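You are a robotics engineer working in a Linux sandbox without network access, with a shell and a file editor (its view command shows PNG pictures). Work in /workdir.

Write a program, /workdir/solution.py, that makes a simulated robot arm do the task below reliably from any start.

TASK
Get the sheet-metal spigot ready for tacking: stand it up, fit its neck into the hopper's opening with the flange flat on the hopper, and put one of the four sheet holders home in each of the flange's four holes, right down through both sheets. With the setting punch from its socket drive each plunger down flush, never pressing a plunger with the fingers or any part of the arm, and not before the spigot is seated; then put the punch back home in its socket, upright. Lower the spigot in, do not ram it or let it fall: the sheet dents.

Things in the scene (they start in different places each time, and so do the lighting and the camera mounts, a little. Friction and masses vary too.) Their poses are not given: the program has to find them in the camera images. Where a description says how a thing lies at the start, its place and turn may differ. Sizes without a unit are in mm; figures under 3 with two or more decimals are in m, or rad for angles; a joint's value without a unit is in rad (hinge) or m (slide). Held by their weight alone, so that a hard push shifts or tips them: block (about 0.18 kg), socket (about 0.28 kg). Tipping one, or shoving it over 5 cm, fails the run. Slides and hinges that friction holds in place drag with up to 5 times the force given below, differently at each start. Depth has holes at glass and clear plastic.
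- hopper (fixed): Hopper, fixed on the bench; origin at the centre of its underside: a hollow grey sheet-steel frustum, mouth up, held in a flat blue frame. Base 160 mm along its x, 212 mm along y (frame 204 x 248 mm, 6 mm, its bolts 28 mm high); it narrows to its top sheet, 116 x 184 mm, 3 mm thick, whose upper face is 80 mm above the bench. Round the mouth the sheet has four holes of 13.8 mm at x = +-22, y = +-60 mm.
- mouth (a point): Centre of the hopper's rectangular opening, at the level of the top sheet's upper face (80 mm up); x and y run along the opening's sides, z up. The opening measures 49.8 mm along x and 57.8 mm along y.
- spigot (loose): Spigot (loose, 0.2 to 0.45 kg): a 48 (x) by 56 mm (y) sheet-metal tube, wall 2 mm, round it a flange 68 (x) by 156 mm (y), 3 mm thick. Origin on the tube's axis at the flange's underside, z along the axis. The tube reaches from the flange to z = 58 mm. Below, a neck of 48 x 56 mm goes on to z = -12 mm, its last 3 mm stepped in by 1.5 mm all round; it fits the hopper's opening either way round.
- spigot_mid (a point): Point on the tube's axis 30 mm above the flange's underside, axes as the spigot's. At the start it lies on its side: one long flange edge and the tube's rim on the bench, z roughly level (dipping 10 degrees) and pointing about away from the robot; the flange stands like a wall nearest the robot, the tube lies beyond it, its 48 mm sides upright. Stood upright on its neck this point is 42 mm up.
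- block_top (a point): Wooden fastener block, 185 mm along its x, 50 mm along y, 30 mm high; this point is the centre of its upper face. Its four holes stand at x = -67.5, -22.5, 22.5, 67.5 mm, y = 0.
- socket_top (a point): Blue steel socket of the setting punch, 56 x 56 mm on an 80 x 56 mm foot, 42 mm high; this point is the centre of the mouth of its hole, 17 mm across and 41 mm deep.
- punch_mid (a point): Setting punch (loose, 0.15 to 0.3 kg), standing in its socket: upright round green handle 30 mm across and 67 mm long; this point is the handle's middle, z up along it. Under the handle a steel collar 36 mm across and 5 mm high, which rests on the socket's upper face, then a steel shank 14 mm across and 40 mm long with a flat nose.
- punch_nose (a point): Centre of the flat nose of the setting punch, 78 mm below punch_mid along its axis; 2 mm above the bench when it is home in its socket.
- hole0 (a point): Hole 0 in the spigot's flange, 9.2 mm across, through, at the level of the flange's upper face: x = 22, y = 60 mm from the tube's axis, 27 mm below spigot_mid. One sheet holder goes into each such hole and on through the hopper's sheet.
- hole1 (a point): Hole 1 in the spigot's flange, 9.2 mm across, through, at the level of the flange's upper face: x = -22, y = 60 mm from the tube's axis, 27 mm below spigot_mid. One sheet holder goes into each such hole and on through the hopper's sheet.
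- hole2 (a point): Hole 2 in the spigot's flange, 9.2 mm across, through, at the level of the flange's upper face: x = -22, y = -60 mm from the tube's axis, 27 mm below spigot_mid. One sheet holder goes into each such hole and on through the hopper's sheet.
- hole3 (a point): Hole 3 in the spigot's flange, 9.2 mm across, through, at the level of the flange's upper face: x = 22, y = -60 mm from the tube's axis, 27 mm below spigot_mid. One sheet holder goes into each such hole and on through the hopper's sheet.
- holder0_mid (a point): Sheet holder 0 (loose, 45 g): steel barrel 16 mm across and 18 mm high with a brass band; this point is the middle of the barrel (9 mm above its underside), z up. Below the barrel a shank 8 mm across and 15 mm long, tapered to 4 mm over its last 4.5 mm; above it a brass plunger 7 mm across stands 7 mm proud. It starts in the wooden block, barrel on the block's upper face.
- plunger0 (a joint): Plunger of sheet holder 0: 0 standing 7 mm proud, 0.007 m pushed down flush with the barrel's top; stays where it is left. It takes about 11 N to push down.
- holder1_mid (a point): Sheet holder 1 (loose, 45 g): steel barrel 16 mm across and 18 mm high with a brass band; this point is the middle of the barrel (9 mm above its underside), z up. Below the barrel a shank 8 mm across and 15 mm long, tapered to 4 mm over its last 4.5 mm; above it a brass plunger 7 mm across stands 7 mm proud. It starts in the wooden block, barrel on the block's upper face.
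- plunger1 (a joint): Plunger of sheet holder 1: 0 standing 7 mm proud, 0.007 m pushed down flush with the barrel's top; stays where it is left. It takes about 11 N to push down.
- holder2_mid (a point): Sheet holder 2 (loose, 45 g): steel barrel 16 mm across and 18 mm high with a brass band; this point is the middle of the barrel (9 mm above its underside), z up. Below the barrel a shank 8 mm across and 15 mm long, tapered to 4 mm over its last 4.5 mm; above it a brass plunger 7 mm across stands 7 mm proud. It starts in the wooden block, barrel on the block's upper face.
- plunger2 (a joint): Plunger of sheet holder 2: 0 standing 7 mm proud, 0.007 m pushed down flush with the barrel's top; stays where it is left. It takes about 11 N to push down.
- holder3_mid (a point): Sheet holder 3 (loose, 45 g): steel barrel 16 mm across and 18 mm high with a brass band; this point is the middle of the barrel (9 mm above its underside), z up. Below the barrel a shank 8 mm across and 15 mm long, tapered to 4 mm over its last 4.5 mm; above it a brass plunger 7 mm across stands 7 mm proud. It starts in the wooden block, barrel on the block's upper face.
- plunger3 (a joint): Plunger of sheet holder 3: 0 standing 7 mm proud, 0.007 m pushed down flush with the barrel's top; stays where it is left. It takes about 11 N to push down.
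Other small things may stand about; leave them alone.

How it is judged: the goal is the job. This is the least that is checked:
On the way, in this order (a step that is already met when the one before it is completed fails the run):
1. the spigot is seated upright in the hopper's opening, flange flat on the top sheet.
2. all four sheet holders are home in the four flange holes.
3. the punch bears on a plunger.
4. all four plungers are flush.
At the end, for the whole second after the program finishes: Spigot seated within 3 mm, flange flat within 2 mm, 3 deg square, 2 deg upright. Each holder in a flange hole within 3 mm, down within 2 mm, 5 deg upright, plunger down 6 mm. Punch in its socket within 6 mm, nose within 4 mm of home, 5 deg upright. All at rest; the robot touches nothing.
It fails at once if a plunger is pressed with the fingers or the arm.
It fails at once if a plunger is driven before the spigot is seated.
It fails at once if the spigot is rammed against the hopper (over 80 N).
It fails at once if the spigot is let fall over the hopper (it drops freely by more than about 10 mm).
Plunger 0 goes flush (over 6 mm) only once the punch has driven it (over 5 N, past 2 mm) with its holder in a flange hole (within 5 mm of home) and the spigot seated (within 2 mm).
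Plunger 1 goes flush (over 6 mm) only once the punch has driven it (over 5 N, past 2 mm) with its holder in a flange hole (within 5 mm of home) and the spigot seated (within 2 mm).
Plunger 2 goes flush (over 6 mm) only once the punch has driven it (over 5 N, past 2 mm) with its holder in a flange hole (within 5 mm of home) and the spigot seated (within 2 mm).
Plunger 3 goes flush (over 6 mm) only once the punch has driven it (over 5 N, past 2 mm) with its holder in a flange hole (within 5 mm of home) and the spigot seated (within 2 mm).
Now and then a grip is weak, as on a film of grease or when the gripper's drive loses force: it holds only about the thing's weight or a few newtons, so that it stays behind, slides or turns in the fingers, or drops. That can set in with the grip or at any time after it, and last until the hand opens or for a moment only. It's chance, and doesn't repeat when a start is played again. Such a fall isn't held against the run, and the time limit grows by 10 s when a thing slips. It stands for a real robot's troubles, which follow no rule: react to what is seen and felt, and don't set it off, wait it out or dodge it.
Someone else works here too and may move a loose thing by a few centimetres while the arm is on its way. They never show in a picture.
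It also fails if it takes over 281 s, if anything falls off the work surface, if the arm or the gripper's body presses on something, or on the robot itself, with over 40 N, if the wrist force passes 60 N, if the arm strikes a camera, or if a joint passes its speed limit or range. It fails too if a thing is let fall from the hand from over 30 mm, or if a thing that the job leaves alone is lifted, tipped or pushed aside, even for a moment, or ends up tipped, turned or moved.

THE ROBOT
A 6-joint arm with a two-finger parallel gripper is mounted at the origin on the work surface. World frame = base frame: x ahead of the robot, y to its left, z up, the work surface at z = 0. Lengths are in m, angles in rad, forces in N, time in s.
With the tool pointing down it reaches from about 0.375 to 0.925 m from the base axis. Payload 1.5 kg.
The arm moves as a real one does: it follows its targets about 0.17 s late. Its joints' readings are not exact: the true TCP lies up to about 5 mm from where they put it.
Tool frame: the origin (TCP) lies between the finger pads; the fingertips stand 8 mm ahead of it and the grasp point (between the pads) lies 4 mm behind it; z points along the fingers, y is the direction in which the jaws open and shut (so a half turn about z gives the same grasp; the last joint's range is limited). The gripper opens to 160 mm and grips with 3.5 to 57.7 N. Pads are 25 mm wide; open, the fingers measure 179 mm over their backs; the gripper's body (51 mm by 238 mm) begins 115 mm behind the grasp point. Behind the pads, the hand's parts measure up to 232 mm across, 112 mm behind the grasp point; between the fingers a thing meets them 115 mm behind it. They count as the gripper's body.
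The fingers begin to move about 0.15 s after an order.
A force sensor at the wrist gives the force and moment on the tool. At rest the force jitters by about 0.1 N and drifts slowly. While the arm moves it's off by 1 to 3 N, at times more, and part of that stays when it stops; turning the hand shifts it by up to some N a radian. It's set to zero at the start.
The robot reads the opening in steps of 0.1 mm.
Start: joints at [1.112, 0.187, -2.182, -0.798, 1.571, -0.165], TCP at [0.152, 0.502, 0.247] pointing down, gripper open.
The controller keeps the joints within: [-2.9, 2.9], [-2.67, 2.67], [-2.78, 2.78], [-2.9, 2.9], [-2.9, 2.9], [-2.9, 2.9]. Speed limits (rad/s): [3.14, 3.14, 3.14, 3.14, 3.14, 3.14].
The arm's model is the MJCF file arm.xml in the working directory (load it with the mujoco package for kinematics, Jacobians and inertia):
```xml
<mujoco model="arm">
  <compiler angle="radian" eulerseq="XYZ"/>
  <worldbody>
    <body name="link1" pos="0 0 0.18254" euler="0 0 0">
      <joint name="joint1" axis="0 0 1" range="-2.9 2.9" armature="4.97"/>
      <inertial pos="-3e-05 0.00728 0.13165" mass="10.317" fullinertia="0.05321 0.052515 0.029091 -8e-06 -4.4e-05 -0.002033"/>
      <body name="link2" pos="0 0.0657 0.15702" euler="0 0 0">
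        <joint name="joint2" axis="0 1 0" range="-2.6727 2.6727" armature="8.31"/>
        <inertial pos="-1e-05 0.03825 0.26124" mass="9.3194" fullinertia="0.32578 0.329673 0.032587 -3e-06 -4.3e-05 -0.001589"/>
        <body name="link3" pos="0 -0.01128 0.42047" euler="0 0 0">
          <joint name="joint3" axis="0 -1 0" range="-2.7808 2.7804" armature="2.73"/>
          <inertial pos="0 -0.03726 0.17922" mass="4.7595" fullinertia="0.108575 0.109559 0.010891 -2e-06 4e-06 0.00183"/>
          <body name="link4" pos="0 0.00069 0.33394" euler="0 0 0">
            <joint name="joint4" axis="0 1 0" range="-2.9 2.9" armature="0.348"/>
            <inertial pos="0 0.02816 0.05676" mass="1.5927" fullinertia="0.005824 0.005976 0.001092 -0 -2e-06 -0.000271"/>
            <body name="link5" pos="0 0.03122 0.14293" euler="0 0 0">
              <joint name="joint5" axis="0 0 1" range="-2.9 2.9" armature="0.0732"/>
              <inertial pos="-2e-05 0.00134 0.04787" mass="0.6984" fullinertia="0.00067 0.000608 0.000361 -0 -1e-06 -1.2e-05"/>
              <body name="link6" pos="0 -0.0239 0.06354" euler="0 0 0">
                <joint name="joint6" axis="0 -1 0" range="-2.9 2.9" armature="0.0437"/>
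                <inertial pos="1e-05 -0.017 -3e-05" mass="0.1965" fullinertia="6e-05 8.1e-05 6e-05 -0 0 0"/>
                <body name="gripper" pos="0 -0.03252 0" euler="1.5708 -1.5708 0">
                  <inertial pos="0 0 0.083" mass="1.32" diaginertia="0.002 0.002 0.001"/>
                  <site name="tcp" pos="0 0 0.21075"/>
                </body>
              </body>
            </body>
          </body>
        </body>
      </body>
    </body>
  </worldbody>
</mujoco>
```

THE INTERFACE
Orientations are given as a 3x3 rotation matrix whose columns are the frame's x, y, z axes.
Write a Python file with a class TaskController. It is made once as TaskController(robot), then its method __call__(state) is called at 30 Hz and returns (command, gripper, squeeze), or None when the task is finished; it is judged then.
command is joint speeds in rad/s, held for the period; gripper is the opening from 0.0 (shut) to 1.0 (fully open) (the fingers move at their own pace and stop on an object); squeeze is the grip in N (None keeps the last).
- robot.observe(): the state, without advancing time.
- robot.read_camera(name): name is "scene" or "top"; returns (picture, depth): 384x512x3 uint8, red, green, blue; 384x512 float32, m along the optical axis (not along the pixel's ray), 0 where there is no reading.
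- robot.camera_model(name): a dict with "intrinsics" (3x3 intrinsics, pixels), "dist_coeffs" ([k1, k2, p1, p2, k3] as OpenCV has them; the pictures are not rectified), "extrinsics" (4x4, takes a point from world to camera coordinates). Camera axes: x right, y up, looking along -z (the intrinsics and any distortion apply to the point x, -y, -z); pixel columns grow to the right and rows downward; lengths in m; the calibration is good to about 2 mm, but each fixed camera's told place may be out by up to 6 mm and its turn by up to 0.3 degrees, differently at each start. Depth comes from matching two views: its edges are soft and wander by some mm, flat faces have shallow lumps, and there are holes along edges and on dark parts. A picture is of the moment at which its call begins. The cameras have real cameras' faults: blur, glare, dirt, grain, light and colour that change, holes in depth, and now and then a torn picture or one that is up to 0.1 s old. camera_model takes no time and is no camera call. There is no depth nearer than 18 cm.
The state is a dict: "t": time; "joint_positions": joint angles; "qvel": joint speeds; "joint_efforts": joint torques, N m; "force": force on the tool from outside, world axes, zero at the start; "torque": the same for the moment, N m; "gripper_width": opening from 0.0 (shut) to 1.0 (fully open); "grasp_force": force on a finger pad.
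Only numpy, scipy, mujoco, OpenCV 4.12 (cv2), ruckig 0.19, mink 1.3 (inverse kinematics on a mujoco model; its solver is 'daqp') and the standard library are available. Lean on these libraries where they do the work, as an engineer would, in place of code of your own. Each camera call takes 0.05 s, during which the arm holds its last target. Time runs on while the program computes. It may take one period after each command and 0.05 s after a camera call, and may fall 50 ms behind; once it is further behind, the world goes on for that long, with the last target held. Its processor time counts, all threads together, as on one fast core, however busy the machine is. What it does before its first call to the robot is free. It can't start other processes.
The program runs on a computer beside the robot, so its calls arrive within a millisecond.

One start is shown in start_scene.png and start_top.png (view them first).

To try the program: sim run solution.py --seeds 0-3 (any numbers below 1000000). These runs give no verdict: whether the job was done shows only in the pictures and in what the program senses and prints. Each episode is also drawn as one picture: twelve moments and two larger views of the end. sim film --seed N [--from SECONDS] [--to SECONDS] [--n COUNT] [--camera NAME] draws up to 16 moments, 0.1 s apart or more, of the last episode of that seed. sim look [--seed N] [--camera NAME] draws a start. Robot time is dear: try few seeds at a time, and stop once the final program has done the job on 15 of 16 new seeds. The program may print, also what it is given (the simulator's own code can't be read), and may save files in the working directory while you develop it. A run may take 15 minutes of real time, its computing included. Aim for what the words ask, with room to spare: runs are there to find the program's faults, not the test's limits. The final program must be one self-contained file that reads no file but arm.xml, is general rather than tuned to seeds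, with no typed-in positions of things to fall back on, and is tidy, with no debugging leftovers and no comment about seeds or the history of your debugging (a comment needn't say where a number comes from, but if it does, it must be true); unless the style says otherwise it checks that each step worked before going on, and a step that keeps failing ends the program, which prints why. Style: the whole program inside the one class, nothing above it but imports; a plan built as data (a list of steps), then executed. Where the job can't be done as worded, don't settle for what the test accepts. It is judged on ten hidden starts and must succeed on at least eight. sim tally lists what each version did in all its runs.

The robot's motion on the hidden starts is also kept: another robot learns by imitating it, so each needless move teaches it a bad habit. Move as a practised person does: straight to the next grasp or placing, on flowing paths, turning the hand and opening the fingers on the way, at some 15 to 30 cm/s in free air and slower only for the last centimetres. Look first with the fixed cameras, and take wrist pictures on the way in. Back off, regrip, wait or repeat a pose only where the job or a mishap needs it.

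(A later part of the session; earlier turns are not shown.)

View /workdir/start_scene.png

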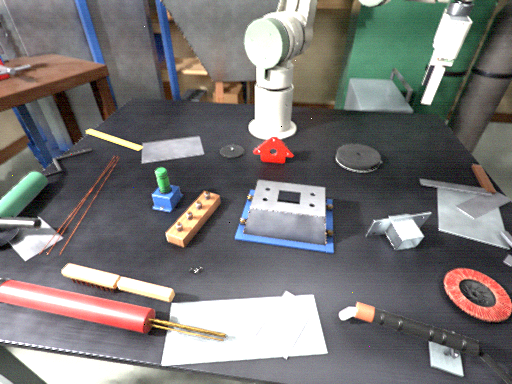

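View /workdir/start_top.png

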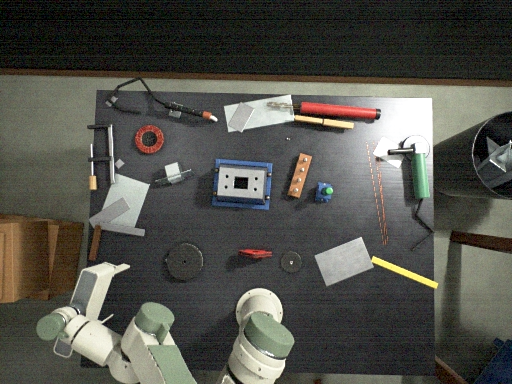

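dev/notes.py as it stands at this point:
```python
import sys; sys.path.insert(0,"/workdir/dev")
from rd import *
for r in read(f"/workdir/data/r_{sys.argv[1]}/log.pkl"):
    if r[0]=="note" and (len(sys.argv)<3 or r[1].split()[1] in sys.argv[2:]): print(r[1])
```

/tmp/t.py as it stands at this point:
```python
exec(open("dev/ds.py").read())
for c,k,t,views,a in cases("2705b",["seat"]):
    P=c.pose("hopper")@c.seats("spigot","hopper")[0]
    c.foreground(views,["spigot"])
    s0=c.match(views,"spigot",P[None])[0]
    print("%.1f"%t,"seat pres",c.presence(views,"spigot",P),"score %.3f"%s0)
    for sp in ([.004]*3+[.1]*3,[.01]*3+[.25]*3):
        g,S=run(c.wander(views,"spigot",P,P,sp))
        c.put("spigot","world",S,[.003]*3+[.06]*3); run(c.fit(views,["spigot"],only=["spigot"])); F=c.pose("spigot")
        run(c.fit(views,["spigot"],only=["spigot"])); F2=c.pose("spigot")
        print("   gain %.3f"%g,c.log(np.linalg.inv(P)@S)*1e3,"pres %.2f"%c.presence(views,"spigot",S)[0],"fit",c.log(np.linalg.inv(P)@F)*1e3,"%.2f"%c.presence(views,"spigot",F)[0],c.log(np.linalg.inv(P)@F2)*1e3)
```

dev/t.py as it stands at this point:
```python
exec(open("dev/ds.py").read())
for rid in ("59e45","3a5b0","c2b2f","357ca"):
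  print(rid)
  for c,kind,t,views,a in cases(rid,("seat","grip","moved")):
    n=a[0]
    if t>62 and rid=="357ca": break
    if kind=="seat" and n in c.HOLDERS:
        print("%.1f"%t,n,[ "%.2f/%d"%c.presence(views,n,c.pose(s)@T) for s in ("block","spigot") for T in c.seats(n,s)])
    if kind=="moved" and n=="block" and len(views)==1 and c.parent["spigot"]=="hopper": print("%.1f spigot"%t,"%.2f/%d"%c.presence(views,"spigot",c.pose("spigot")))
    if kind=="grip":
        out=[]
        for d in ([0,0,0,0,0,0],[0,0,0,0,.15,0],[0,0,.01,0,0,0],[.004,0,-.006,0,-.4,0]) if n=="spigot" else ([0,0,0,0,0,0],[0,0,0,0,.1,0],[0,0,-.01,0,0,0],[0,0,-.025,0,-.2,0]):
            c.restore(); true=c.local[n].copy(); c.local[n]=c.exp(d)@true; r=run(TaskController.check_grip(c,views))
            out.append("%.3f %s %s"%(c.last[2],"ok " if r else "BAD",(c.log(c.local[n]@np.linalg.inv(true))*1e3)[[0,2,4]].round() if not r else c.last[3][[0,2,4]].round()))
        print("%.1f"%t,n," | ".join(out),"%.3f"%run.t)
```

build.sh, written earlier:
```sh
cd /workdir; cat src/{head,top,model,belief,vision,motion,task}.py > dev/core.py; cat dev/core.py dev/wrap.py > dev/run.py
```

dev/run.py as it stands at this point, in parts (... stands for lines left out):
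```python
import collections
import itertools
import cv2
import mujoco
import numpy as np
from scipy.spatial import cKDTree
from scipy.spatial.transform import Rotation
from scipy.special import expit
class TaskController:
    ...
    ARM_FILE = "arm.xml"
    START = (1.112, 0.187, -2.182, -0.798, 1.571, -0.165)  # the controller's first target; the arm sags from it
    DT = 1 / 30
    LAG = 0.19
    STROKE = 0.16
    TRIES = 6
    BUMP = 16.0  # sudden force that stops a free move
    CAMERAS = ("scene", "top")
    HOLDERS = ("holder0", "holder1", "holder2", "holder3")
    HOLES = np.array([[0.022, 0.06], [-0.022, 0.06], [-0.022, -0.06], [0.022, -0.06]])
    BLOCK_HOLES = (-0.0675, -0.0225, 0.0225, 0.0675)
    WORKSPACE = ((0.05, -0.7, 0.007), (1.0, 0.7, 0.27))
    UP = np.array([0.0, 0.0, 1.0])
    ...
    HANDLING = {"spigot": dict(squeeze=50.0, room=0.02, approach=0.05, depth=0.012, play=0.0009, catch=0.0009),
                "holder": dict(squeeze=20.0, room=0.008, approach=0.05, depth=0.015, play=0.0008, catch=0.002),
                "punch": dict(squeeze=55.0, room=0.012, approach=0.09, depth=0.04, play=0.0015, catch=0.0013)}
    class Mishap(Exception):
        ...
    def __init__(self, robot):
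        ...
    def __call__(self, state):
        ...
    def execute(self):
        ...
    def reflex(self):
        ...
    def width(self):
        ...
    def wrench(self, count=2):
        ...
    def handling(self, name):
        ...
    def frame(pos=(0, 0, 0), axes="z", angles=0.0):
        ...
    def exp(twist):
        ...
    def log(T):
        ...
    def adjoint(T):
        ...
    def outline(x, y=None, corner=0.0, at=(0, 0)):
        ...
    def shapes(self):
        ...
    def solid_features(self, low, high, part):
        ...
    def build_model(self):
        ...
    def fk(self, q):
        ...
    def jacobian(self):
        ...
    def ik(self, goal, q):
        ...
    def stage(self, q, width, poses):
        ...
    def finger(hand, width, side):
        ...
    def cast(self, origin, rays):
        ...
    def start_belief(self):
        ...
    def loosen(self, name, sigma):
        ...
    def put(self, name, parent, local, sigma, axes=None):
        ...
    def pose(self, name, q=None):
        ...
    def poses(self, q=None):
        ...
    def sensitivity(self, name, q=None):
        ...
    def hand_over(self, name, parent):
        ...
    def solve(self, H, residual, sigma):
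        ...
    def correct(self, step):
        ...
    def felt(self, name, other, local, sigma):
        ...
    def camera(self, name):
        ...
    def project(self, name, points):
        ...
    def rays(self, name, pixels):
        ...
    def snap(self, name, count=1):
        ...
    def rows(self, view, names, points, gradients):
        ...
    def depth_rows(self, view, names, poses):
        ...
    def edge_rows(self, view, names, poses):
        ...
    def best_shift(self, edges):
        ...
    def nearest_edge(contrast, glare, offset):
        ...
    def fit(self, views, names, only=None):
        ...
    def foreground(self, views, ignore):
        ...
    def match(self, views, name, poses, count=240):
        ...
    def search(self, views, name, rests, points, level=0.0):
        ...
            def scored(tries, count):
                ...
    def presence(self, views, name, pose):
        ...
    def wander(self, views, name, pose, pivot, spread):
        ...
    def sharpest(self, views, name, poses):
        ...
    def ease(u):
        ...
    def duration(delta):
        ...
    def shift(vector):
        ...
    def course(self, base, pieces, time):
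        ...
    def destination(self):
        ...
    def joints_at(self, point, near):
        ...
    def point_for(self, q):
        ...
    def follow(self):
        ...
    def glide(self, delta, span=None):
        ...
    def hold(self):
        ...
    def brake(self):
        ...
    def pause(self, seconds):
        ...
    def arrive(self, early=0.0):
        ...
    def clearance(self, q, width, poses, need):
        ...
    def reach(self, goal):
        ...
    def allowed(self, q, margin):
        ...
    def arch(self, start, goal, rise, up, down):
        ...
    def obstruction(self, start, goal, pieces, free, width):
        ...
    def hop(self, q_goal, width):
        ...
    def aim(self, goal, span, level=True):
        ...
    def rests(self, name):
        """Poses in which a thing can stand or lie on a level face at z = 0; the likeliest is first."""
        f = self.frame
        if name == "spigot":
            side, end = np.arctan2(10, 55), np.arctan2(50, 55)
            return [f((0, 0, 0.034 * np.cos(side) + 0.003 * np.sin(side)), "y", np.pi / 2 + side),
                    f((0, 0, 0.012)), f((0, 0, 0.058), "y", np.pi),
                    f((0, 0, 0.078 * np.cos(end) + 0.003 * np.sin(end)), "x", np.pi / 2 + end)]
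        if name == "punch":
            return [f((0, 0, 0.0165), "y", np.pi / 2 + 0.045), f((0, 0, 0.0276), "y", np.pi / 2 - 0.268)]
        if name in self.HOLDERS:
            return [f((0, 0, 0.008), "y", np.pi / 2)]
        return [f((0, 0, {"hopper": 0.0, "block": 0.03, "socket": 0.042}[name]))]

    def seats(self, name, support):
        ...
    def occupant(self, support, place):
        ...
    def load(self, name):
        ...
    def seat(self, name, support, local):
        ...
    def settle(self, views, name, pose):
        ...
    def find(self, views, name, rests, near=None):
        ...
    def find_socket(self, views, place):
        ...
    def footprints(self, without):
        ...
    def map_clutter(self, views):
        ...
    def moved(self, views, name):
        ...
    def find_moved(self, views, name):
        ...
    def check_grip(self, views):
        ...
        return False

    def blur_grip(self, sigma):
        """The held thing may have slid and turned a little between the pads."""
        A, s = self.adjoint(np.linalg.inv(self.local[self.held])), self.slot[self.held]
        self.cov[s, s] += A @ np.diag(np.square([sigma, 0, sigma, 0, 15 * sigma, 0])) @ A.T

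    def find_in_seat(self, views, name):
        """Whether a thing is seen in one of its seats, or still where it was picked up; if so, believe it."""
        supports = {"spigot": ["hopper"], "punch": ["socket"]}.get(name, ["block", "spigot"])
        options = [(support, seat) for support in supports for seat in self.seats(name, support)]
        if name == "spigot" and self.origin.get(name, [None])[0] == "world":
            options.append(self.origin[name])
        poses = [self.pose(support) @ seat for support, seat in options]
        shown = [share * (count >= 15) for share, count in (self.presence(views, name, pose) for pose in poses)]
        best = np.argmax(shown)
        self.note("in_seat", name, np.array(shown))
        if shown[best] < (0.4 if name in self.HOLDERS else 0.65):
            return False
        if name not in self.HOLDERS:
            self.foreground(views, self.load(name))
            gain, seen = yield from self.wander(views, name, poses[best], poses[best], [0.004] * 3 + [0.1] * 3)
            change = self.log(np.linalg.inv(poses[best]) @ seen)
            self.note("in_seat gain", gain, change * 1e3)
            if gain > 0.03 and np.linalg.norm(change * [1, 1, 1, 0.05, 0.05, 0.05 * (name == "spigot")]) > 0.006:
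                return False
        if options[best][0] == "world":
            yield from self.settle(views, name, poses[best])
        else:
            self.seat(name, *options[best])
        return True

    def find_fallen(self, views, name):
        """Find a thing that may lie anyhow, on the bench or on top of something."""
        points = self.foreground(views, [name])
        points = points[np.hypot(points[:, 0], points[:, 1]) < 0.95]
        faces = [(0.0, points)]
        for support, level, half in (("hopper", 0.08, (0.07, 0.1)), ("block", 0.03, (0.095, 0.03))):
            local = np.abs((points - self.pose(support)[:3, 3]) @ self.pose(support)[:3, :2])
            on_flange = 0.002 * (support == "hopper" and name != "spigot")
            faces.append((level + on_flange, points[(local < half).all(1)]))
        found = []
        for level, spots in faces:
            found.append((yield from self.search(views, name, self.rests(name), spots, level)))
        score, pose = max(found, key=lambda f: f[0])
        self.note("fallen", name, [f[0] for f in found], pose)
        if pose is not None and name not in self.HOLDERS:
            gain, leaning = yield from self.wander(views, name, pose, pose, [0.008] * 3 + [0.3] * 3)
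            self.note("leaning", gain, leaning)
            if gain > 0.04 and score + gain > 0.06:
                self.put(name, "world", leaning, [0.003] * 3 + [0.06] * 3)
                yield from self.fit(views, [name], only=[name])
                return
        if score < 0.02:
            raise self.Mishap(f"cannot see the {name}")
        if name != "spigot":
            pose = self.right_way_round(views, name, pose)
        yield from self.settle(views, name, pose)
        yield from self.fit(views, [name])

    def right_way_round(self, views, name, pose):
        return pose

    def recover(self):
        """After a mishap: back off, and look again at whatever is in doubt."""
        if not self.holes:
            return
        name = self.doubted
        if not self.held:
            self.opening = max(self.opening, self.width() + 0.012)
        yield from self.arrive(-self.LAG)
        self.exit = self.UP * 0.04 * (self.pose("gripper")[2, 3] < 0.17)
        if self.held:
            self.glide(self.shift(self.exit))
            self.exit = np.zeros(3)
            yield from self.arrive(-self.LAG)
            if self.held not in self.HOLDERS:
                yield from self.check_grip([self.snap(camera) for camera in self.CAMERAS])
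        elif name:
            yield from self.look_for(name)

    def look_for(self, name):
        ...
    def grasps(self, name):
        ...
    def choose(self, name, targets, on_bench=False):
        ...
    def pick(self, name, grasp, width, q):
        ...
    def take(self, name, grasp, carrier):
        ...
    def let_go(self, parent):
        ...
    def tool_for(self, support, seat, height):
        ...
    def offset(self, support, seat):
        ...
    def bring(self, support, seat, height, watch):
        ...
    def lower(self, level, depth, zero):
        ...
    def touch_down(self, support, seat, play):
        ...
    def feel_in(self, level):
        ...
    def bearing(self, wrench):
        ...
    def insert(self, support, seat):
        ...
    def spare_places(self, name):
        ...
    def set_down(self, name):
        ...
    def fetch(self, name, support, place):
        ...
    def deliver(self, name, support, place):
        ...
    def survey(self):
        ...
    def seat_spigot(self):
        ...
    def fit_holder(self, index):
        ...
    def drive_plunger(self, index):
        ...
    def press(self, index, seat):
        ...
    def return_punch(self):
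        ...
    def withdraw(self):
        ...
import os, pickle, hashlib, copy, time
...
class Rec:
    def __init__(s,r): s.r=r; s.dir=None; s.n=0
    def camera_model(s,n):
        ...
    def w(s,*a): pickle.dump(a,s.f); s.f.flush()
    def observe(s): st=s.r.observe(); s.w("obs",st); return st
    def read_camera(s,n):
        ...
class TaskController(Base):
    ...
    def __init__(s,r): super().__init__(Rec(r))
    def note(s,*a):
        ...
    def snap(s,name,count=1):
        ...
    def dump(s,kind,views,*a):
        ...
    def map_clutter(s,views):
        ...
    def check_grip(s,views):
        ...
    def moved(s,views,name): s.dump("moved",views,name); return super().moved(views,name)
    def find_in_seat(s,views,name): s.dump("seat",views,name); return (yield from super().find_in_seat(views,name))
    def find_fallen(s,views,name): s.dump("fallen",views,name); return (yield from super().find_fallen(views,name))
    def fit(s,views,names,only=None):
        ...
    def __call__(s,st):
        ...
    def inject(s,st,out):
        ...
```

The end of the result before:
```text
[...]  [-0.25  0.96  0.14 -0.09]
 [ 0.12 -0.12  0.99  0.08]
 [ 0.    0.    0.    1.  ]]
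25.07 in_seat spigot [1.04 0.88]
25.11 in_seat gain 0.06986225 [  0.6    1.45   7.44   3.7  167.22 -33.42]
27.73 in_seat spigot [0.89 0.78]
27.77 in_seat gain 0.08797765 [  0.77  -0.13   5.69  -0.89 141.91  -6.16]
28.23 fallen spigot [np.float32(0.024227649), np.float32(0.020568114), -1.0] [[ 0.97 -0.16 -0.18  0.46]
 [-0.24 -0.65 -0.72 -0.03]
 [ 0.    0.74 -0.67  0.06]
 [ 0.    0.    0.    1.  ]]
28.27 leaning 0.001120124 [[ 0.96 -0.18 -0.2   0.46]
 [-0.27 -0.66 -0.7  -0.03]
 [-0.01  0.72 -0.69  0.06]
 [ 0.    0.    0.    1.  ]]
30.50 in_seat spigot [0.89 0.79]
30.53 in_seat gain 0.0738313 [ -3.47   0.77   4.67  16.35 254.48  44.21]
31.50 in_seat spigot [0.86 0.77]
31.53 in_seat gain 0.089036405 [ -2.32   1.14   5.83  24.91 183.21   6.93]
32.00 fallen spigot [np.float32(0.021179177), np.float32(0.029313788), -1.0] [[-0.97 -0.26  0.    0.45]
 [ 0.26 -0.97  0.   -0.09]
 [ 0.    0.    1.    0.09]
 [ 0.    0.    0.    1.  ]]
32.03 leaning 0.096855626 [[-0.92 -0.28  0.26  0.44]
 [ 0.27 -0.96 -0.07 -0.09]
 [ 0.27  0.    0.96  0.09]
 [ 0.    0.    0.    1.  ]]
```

```bash
cd /workdir && python - <<'E'
exec(open("dev/ed.py").read())
between("find","    def find_in_seat(","    def recover(",'''    def find_in_seat(self, views, name):
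        """Whether a thing is seen in or on one of its seats, or still where it was picked up; if so, believe it."""
        supports = {"spigot": ["hopper"], "punch": ["socket"]}.get(name, ["block", "spigot"])
        options = [(support, seat) for support in supports for seat in self.seats(name, support)]
        if name == "spigot" and self.origin.get(name, [None])[0] == "world":
            options.append(self.origin[name])
        poses = [self.pose(support) @ seat for support, seat in options]
        shown = [share * (count >= 15) for share, count in (self.presence(views, name, pose) for pose in poses)]
        (support, seat), pose = options[np.argmax(shown)], poses[np.argmax(shown)]
        self.note("in_seat", name, np.array(shown))
        if max(shown) < (0.4 if name in self.HOLDERS else 0.65):
            return False
        if name not in self.HOLDERS:
            self.foreground(views, self.load(name))
            gain, seen = yield from self.wander(views, name, pose, pose, [0.004] * 3 + [0.1] * 3)
            change = self.log(np.linalg.inv(pose) @ seen)
            self.note("in_seat gain", gain, change * 1e3, self.match(views, name, seen[None])[0])
            if gain > 0.03 and np.linalg.norm(change * [1, 1, 1, 0.05, 0.05, 0.05 * (name == "spigot")]) > 0.006:
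                if self.match(views, name, seen[None])[0] < 0.05:
                    return False
                yield from self.lean(views, name, seen)
                return True
        if support == "world":
            yield from self.settle(views, name, pose)
        else:
            self.seat(name, support, seat)
        return True

    def lean(self, views, name, pose):
        """Believe that a thing is propped up anyhow about at `pose`, and refine that on the views."""
        self.put(name, "world", pose, [0.003] * 3 + [0.06] * 3)
        for _ in range(2):
            yield from self.fit(views, [name], only=[name])

    def find_fallen(self, views, name):
        """Find a thing that may lie anyhow, on the bench or on top of something."""
        points = self.foreground(views, [name])
        points = points[np.hypot(points[:, 0], points[:, 1]) < 0.95]
        faces = [(0.0, points)]
        for support, level, half in (("hopper", 0.08, (0.07, 0.1)), ("block", 0.03, (0.095, 0.03))):
            local = np.abs((points - self.pose(support)[:3, 3]) @ self.pose(support)[:3, :2])
            on_flange = 0.002 * (support == "hopper" and name != "spigot")
            faces.append((level + on_flange, points[(local < half).all(1)]))
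        resting, leaning = [], [(-1.0, None)]
        for level, spots in faces:
            score, pose = yield from self.search(views, name, self.rests(name), spots, level)
            resting.append((score, pose))
            if pose is not None and name not in self.HOLDERS:
                gain, pose = yield from self.wander(views, name, pose, pose, [0.008] * 3 + [0.3] * 3)
                leaning.append((score + gain, pose))
        self.note("fallen", name, [f[0] for f in resting], [f[0] for f in leaning])
        (score, pose), (better, propped) = (max(found, key=lambda f: f[0]) for found in (resting, leaning))
        if better > max(score + 0.035, 0.055):
            yield from self.lean(views, name, propped)
            return
        if score < (0.02 if name in self.HOLDERS else 0.04):
            raise self.Mishap(f"cannot see the {name}")
        if name in self.HOLDERS:
            pose = self.right_way_round(views, name, pose)
        yield from self.settle(views, name, pose)
        yield from self.fit(views, [name])
        self.note("found", name, self.pose(name))

    def right_way_round(self, views, name, pose):
        return pose

''')
sub("find","        if name in self.HOLDERS:\n            return [f((0, 0, 0.008)","        if name in self.HOLDERS:\n            return [f((0, 0, 0.008)")
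E
bash dev/build.sh; echo '{"c8465":[("drop",2,0.95)]}' > dev/cfg.txt; sim run dev/run.py --seeds 11-12
```

```text
seed 11: ran (69.63 s, 1.38 s of it while the program computed)
  peaks (forces smoothed over 0.04 s; joint_speed as a share of its limit): {'wrist_N': 20.78, 'joint_speed': 0.55}
  printed:
    id 2705b
    Done in 68.3 s.
seed 12: ran (34.27 s, 0.72 s of it while the program computed)
  peaks (forces smoothed over 0.04 s; joint_speed as a share of its limit): {'wrist_N': 5.45, 'joint_speed': 0.55}
  printed:
    id c8465
    inject 16.825 holder3 [ 610.99 -100.29  135.4 ]
    17.2 s, put a holder in hole 0: the holder3 slipped out of the fingers
    22.8 s, put a holder in hole 0: cannot get a hold of the holder3
    25.3 s, put a holder in hole 0: cannot get a hold of the holder3
    27.9 s, put a holder in hole 0: cannot get a hold of the holder3
    30.5 s, put a holder in hole 0: cannot get a hold of the holder3
    33.0 s, put a holder in hole 0: cannot get a hold of the holder3
    Stopping: could not put a holder in hole 0 in 6 tries.
seed 11 drawn, picture: /workdir/pics/film_28_11.png
seed 12 drawn, picture: /workdir/pics/film_28_12.png
2 run
```

View /workdir/pics/film_28_12.png

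```bash
cd /workdir && python dev/notes.py 2705b side step lower felt | head; python dev/notes.py c8465 INJECT in_seat fallen found; cp -r data/r_c8465 data/r_drop1; sim tally | tail -3; cat dev/off.py | sed -n '1,66p'
```

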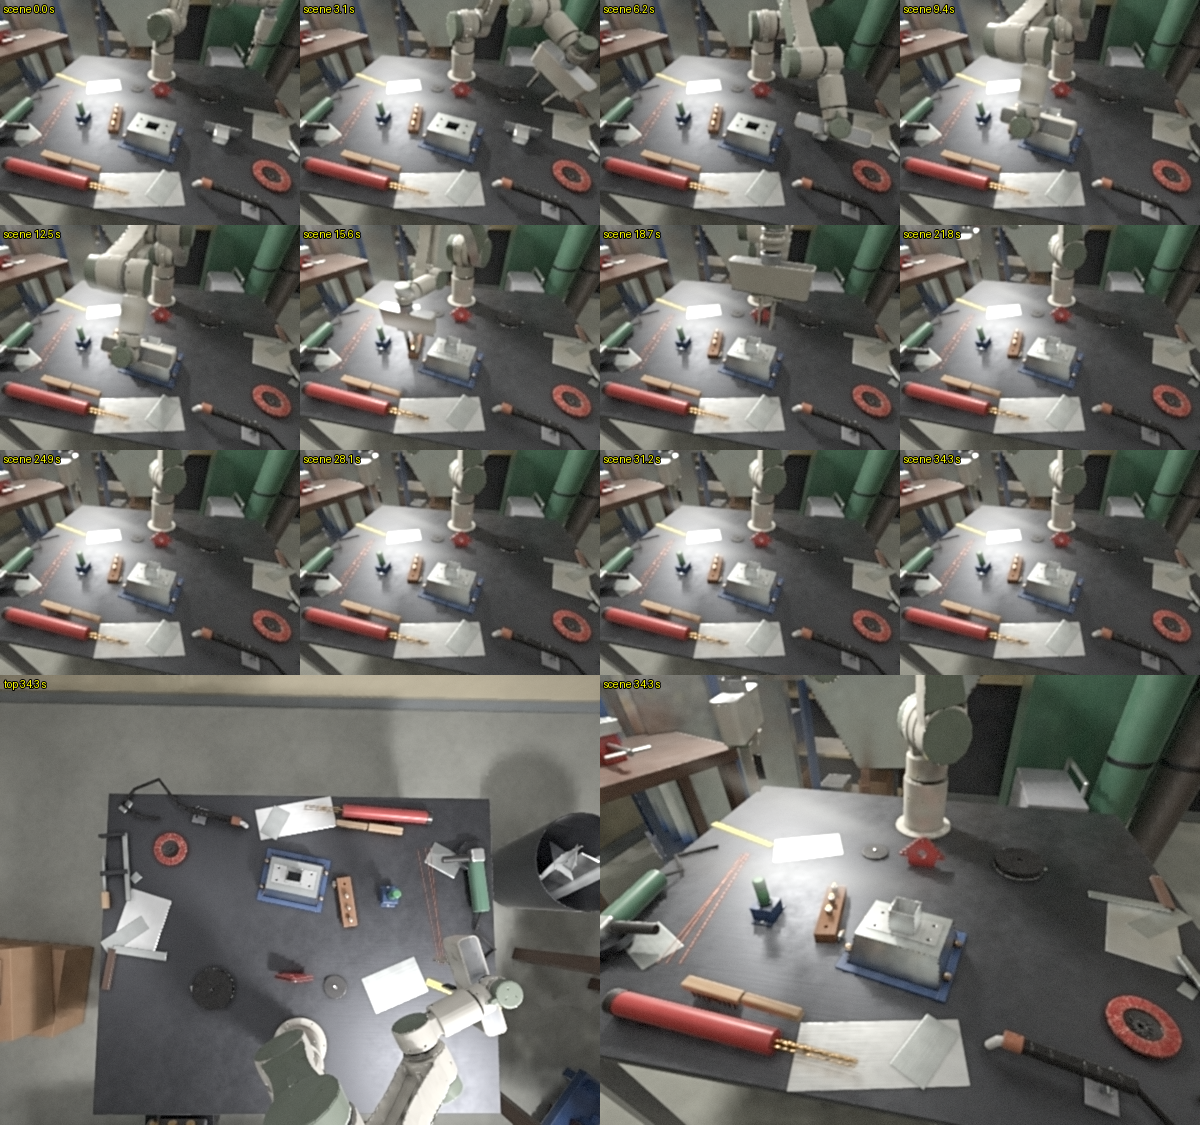

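```text
9.89 lower spigot 5.335 [0.57 0.5  6.81]
9.89 side [0.96 1.27]
10.06 step [-1.5  0. ]
10.86 lower spigot 5.278 [0.82 0.81 8.68]
10.86 side [1.67 1.21]
11.03 step [ 0.   -1.75]
12.26 lower spigot -0.686 [ 0.68 -0.79  3.83]
12.26 felt spigot [ 0.39  1.53 -0.69]
20.52 lower holder0 -0.154 [-1.25  0.21  3.16]
20.52 felt holder0 [-0.04  0.01 -0.15]
16.82 INJECT drop holder3 [ 610.99 -100.29  135.4 ]
18.99 in_seat holder3 [-0.09 -0.07 -0.05 -0.01 -0.12]
22.57 in_seat holder3 [-0.07 -0.13 -0.08 -0.02 -0.12]
22.71 fallen holder3 [np.float32(0.15762901), np.float32(0.039457507), -1.0] [-1.0]
22.84 found holder3 [[ 0.   -0.08  1.    0.6 ]
 [ 0.    1.    0.08 -0.13]
 [-1.    0.    0.    0.01]
 [ 0.    0.    0.    1.  ]]
24.11 in_seat holder3 [-0.05 -0.08 -0.07 -0.   -0.12]
25.07 in_seat holder3 [-0.04 -0.09 -0.14  0.02 -0.11]
25.21 fallen holder3 [np.float32(0.22687575), np.float32(0.031382397), -1.0] [-1.0]
25.34 found holder3 [[ 0.   -0.12  0.99  0.6 ]
 [ 0.    0.99  0.12 -0.13]
 [-1.   -0.    0.    0.01]
 [ 0.    0.    0.    1.  ]]
26.67 in_seat holder3 [-0.07 -0.1  -0.08 -0.06 -0.12]
27.63 in_seat holder3 [-0.03 -0.1  -0.12 -0.06 -0.11]
27.77 fallen holder3 [np.float32(0.24222206), np.float32(0.040030293), -1.0] [-1.0]
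27.90 found holder3 [[ 0.   -0.1   1.    0.6 ]
 [ 0.    1.    0.1  -0.13]
 [-1.    0.    0.    0.01]
 [ 0.    0.    0.    1.  ]]
29.23 in_seat holder3 [-0.05 -0.09 -0.08 -0.03 -0.13]
30.20 in_seat holder3 [-0.04 -0.1  -0.09  0.01 -0.11]
30.33 fallen holder3 [np.float32(0.2384981), np.float32(0.062285896), -1.0] [-1.0]
30.47 found holder3 [[-0.    0.1  -0.99  0.6 ]
 [-0.   -0.99 -0.1  -0.13]
 [-1.   -0.    0.    0.01]
 [ 0.    0.    0.    1.  ]]
31.73 in_seat holder3 [-0.02 -0.1  -0.1   0.01 -0.12]
32.70 in_seat holder3 [-0.06 -0.09 -0.11  0.02 -0.12]
32.83 fallen holder3 [np.float32(0.17129721), np.float32(0.05262581), -1.0] [-1.0]
32.97 found holder3 [[ 0.   -0.44  0.9   0.6 ]
 [ 0.    0.9   0.44 -0.13]
 [-1.    0.    0.    0.01]
 [ 0.    0.    0.    1.  ]]
version 10, dev/run.py: 6 runs, on seeds 7-12; peak wrist force 20 N, highest fall 0 mm, largest shift of a thing to be left alone 2 mm
version 11, dev/run.py: 2 runs, on seeds 11-12; peak wrist force 21 N, highest fall 49 mm, largest shift of a thing to be left alone 3 mm
The program as it stands hasn't run.
import sys; sys.path.insert(0,"dev")
from rd import *; import time, pickle
src="".join(open(f"src/{n}.py").read() for n in ("head","model","belief","vision"))
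exec(src)
cv2.setNumThreads(1)
np.set_printoptions(precision=2,suppress=True,linewidth=200)
TC=TaskController
TC.ARM_FILE="arm.xml";TC.CAMERAS=("scene","top");TC.HOLDERS=[f"holder{i}" for i in range(4)];TC.STROKE=.16
TC.HOLES=np.array([[22,60],[-22,60],[-22,-60],[22,-60]])/1e3; TC.WORKSPACE=((.3,-.65,.007),(.9,.65,.16))
class Fake:
    def __init__(s,m): s.m=m
    def camera_model(s,n): return s.m[n]
    def load(s,st,P): s.st=st; s.P={n:list(v) for n,v in P.items()}
    def observe(s): return s.st
    def read_camera(s,n): return s.P[n].pop(0)
def run(g):
    t=time.process_time()
    try:
        while True: next(g)
    except StopIteration as e:
        run.t=time.process_time()-t; return e.value
def overlay(c,views,S=4,box=None):
    d=c.debug; k=d["count"]; out=[]
    for v,e in zip(views,d["edges"]):
        im=cv2.resize(np.clip(v["picture"][...,::-1],0,255).astype(np.uint8),None,fx=S,fy=S,interpolation=cv2.INTER_CUBIC)
        n=len(e["H"]); err=d["error"][k:k+n]; res=d["residual"][k:k+n]; tr=d["trust"][k:k+n]; k+=n
        for p,a,al,er,r,t in zip(e["pixel"],e["across"],e["along"],err,res,tr):
            q=p+a*(r-er); f=lambda x:tuple(np.round(((x+.5)*S-.5)*16).astype(int))
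            cv2.line(im,f(q-al*.35),f(q+al*.35),(0,255,0) if t>.4 and abs(er)<.4 else (0,0,255) if t>.4 else (255,0,0),1,cv2.LINE_AA,4)
            if t>.4: cv2.line(im,f(q),f(q+a*er*4),(0,255,255),1,cv2.LINE_AA,4)
        lo=np.maximum(e["pixel"].min(0)-10,0).astype(int)*S; hi=(e["pixel"].max(0)+10).astype(int)*S
        out.append(im[lo[1]:hi[1],lo[0]:hi[0]])
    return out
def tile(ims,W=1900):
    x=y=h=0; pos=[]
    for im in ims:
        if x+im.shape[1]>W and x: x=0;y+=h;h=0
        pos.append((x,y)); x+=im.shape[1]; h=max(h,im.shape[0])
    o=np.zeros((y+h,max(p[0]+i.shape[1] for p,i in zip(pos,ims)),3),np.uint8)
    for (a,b),im in zip(pos,ims): o[b:b+im.shape[0],a:a+im.shape[1]]=im
    return o
def survey(c,views,pr=True):
    run(c.fit(views,["world"])); T=[run.t]
    dip=np.arctan2(10,55)
    rests={"hopper":c.frame(),"spigot":c.frame((0,0,.034*np.cos(dip)+.003*np.sin(dip)),"y",np.pi/2+dip),"block":c.frame((0,0,.03)),"punch":c.frame((0,0,.0805)),"socket":c.frame((0,0,.042))}
    for n,r in rests.items():
        t=time.process_time();pts=c.foreground(views,[]);t=time.process_time()-t
        if n=="socket":
            p=c.pose("punch")[:3,3]*[1,1,0]; c.put(n,"world",c.frame(p)@r,[.003,.003,0,0,0,.05])
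            P=run(c.sharpest(views,n,[c.frame(p,"z",a)@r for a in np.radians(np.arange(0,180,10))])); sc=0
        else: sc,P=run(c.search(views,n,[r],pts))
        c.put(n,"world",P,[.005,.005,0,0,0,.05+.1*(n=='socket')],np.eye(3)); t1=run.t
        run(c.fit(views,[n],only=[n])); P2=c.pose(n)
        if pr: print(" ",n,"%.2f"%sc,P2[:3,3]*1e3,"yaw %.1f"%np.degrees(np.arctan2(-P2[0,1],P2[1,1])),c.log(np.linalg.inv(P)@P2)*1e3,"t %.3f %.3f %.3f"%(t,t1,run.t))
    c.put("punch","socket",c.frame((0,0,.0385)),[.0005,.0005,0,0,0,0])
    for i,h in enumerate(c.HOLDERS): c.put(h,"block",c.frame((-.0675+.045*i,0,.009)),[.0003,.0003,0,0,0,0])
    run(c.fit(views,list(rests)))
if __name__=="__main__":
  ims=[]
  for i in range(6):
    D=pickle.load(open(f"data/cap{i}.pkl","rb")); c=TC(); c.robot=Fake({n:D[n+"_m"] for n in TC.CAMERAS}); c.robot.load(D["s"],{n:D[n] for n in TC.CAMERAS})
    c.build_model(); c.start_belief(); c.q=D["s"]["joint_positions"]
    views=[c.snap(n,3) for n in c.CAMERAS]; print(i); survey(c,views)
    d=c.debug;k=d["count"];print(run.t,k,len(d["error"])-k,"depth",np.median(abs(d["error"][:k]))*1e3,"edge",np.median(abs(d["error"][k:][d["trust"][k:]>.5])),c.lenses*1e3,[c.log(D[n+"_m"]["extrinsics"]@c.local[n])*1e3 for n in c.CAMERAS])
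    ims+=overlay(c,views)
  cv2.imwrite("out/a.png",tile(ims[:4]));cv2.imwrite("out/b.png",tile(ims[4:8]))
```

```bash
cd /workdir && cat > dev/fallen.py <<'E'
exec(open("dev/ds.py").read())
ims=[]
for rid in sys.argv[1:]:
  for c,k,t,views,a in cases(rid,["fallen"]):
    name=a[0]
    try: run(c.find_fallen(views,name))
    except c.Mishap as e: print(e); continue
    P=c.pose(name); print("%.1f"%t,name,c.parent[name],P[:3,3]*1e3,P[:3,2],"in hopper",(np.linalg.inv(c.pose("hopper"))@P)[:3,3]*1e3,"in block",(np.linalg.inv(c.pose("block"))@P)[:3,3]*1e3)
    R=22 if "holder" in name else 60; S=220//R
    for v in views:
        px=c.project(v["camera"],P[:3,3])[0]; o=np.round(px).astype(int)-R
        im=cv2.resize(np.clip(v["picture"][o[1]:o[1]+2*R,o[0]:o[0]+2*R,::-1],0,255).astype(np.uint8),None,fx=S,fy=S,interpolation=cv2.INTER_CUBIC)
        pts=[P[:3,3]+P[:3,2]*z for z in (-.024,-.009,.009,.016)] if "holder" in name else c.surface[name][:150]@P[:3,:3].T+P[:3,3]
        for i,p in enumerate(pts):
            q=(c.project(v["camera"],p)[0]-o+.5)*S; cv2.circle(im,tuple(q.astype(int)),2 if "holder" in name else 1,(0,0,255) if i==3 else (0,255,0),-1)
        ims.append(im)
cv2.imwrite("out/a.png",tile(ims[:12],1800))
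E
python dev/fallen.py drop1
```

View /workdir/out/a.png

```text
22.6 holder3 world [ 602.37 -129.5     8.  ] [0.86 0.51 0.  ] in hopper [  16.89 -154.86    8.  ] in block [ 76.39  31.27 -22.  ]
25.1 holder3 world [ 601.53 -127.5     8.  ] [1.   0.09 0.  ] in hopper [  15.68 -152.99    8.  ] in block [ 75.92  33.45 -22.  ]
27.6 holder3 world [ 601.58 -127.29    8.  ] [1.   0.09 0.  ] in hopper [  15.68 -152.75    8.  ] in block [ 76.    33.68 -22.  ]
30.2 holder3 world [ 601.77 -127.57    8.  ] [1.   0.06 0.  ] in hopper [  15.93 -152.98    8.  ] in block [ 76.15  33.38 -22.  ]
32.7 holder3 world [ 601.86 -128.93    8.  ] [0.9  0.43 0.  ] in hopper [  16.28 -154.26    8.  ] in block [ 76.02  32.07 -22.  ]
```

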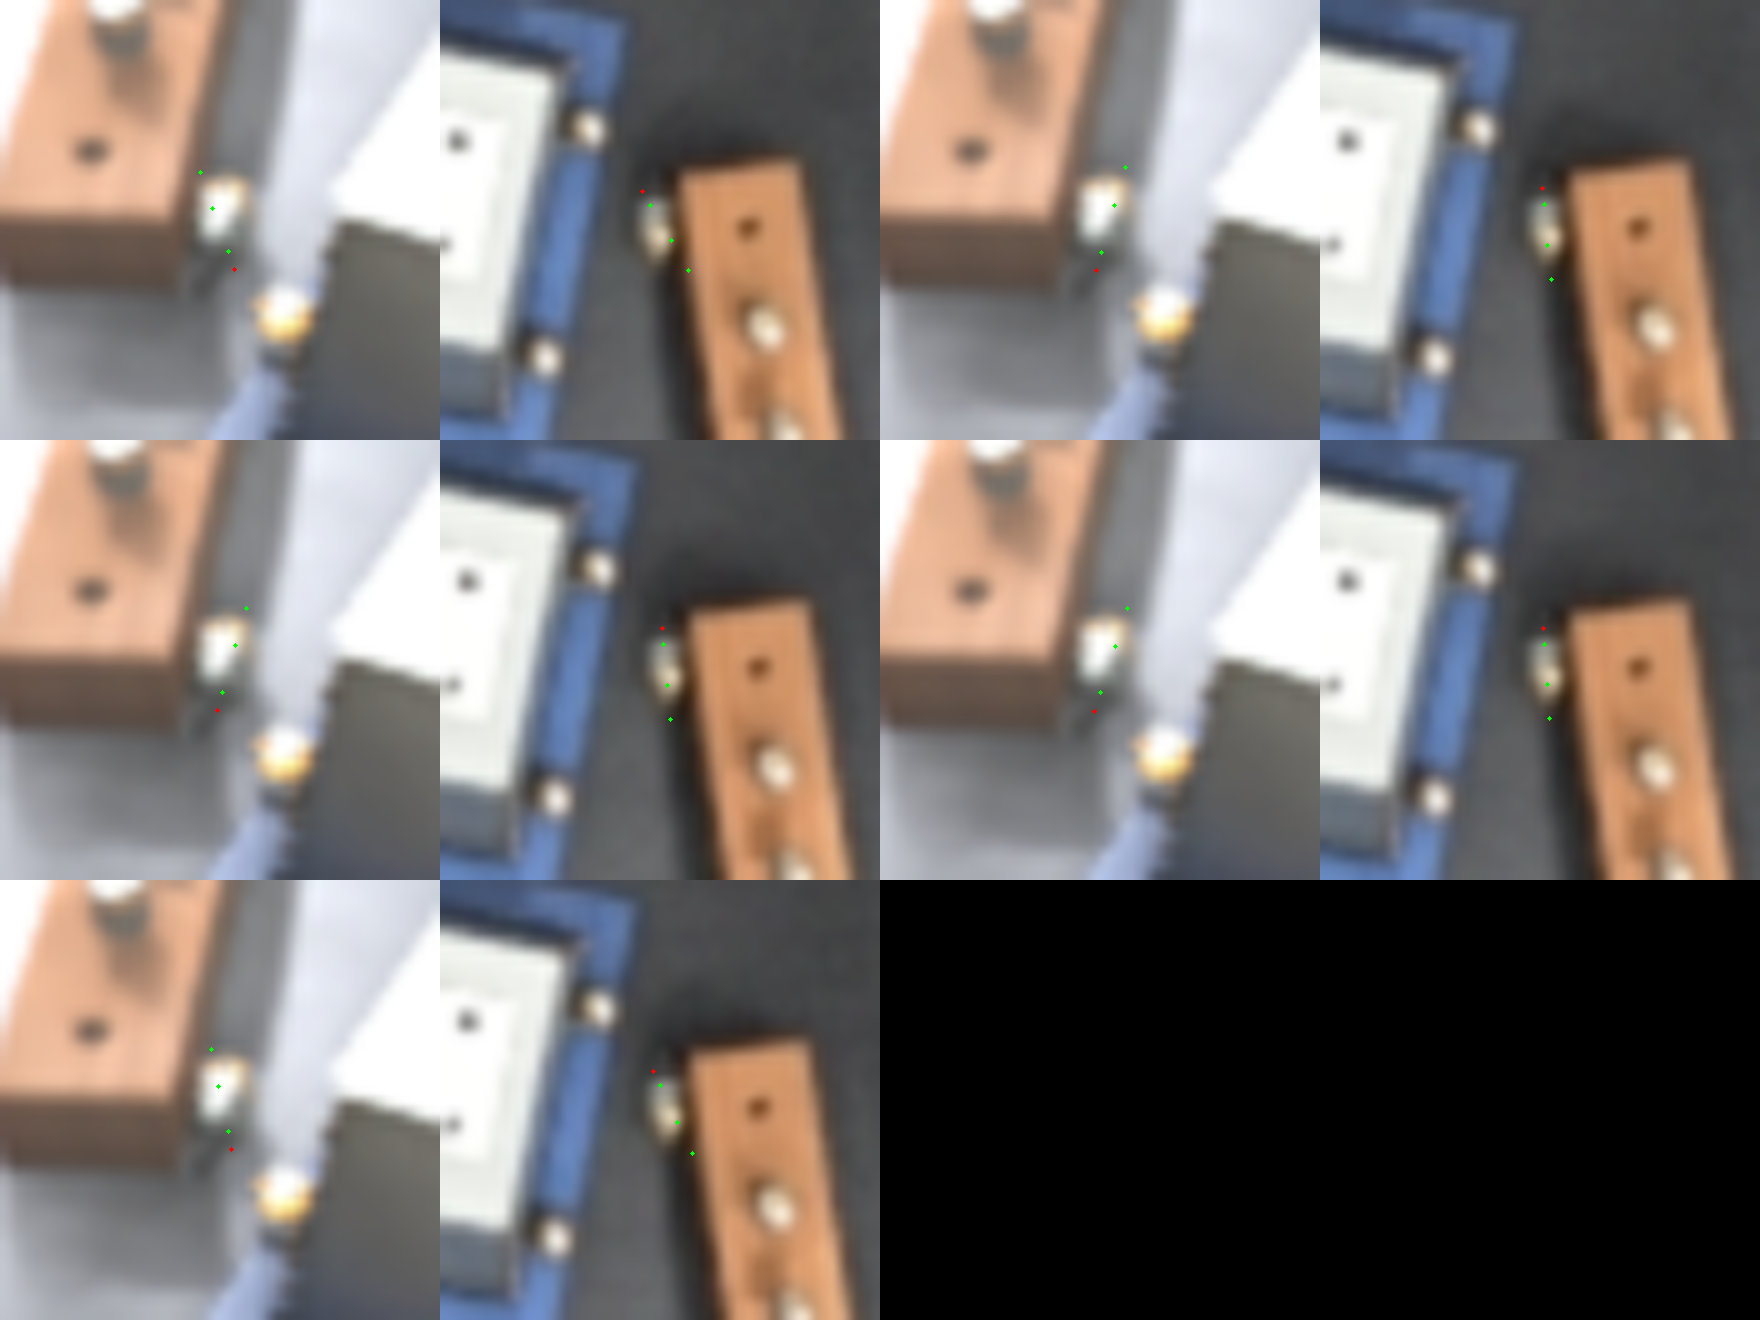

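```bash
cd /workdir && cat > /tmp/t.py <<'E'
exec(open("dev/ds.py").read())
ims=[]
for rid in ["81465","2012e","c1aad","09cdb","2705b","c8465"]:
  for c,k,t,views,a in cases(rid,["clutter"]):
    v=views[0]; prof=[]
    for n in c.HOLDERS:
        P=c.pose(n); d=c.local["scene"][:3,3]-P[:3,3]; d[2]=0; d/=np.linalg.norm(d)
        pts=np.array([P[:3,3]+[0,0,z]+d*(0.008 if z<=0.009 else .0035) for z in np.arange(-9,19,3)/1e3])
        px=c.project("scene",pts)[0].astype(np.float32)
        col=cv2.remap(v["picture"],px[None],None,cv2.INTER_LINEAR)[0]
        prof.append((col[:,0]-col[:,2])/(col[:,0]+col[:,2]))
    print(rid,np.mean(prof,0))
    o=np.round(c.project("scene",c.pose("holder1")[:3,3])[0]).astype(int)-25
    ims.append(cv2.resize(np.clip(v["picture"][o[1]:o[1]+50,o[0]:o[0]+50,::-1],0,255).astype(np.uint8),None,fx=9,fy=9,interpolation=cv2.INTER_CUBIC))
cv2.imwrite("out/a.png",tile(ims,1400))
E
python /tmp/t.py
```

View /workdir/out/a.png

```text
81465 [0.25 0.2  0.12 0.11 0.18 0.16 0.1  0.18 0.28 0.3 ]
2012e [0.29 0.26 0.19 0.19 0.22 0.18 0.09 0.22 0.31 0.31]
c1aad [0.35 0.34 0.3  0.3  0.28 0.17 0.07 0.14 0.24 0.28]
09cdb [0.37 0.33 0.27 0.29 0.33 0.26 0.13 0.25 0.35 0.37]
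2705b [0.33 0.33 0.33 0.35 0.35 0.18 0.07 0.16 0.28 0.3 ]
c8465 [0.14 0.11 0.09 0.12 0.13 0.08 0.03 0.01 0.01 0.01]
```

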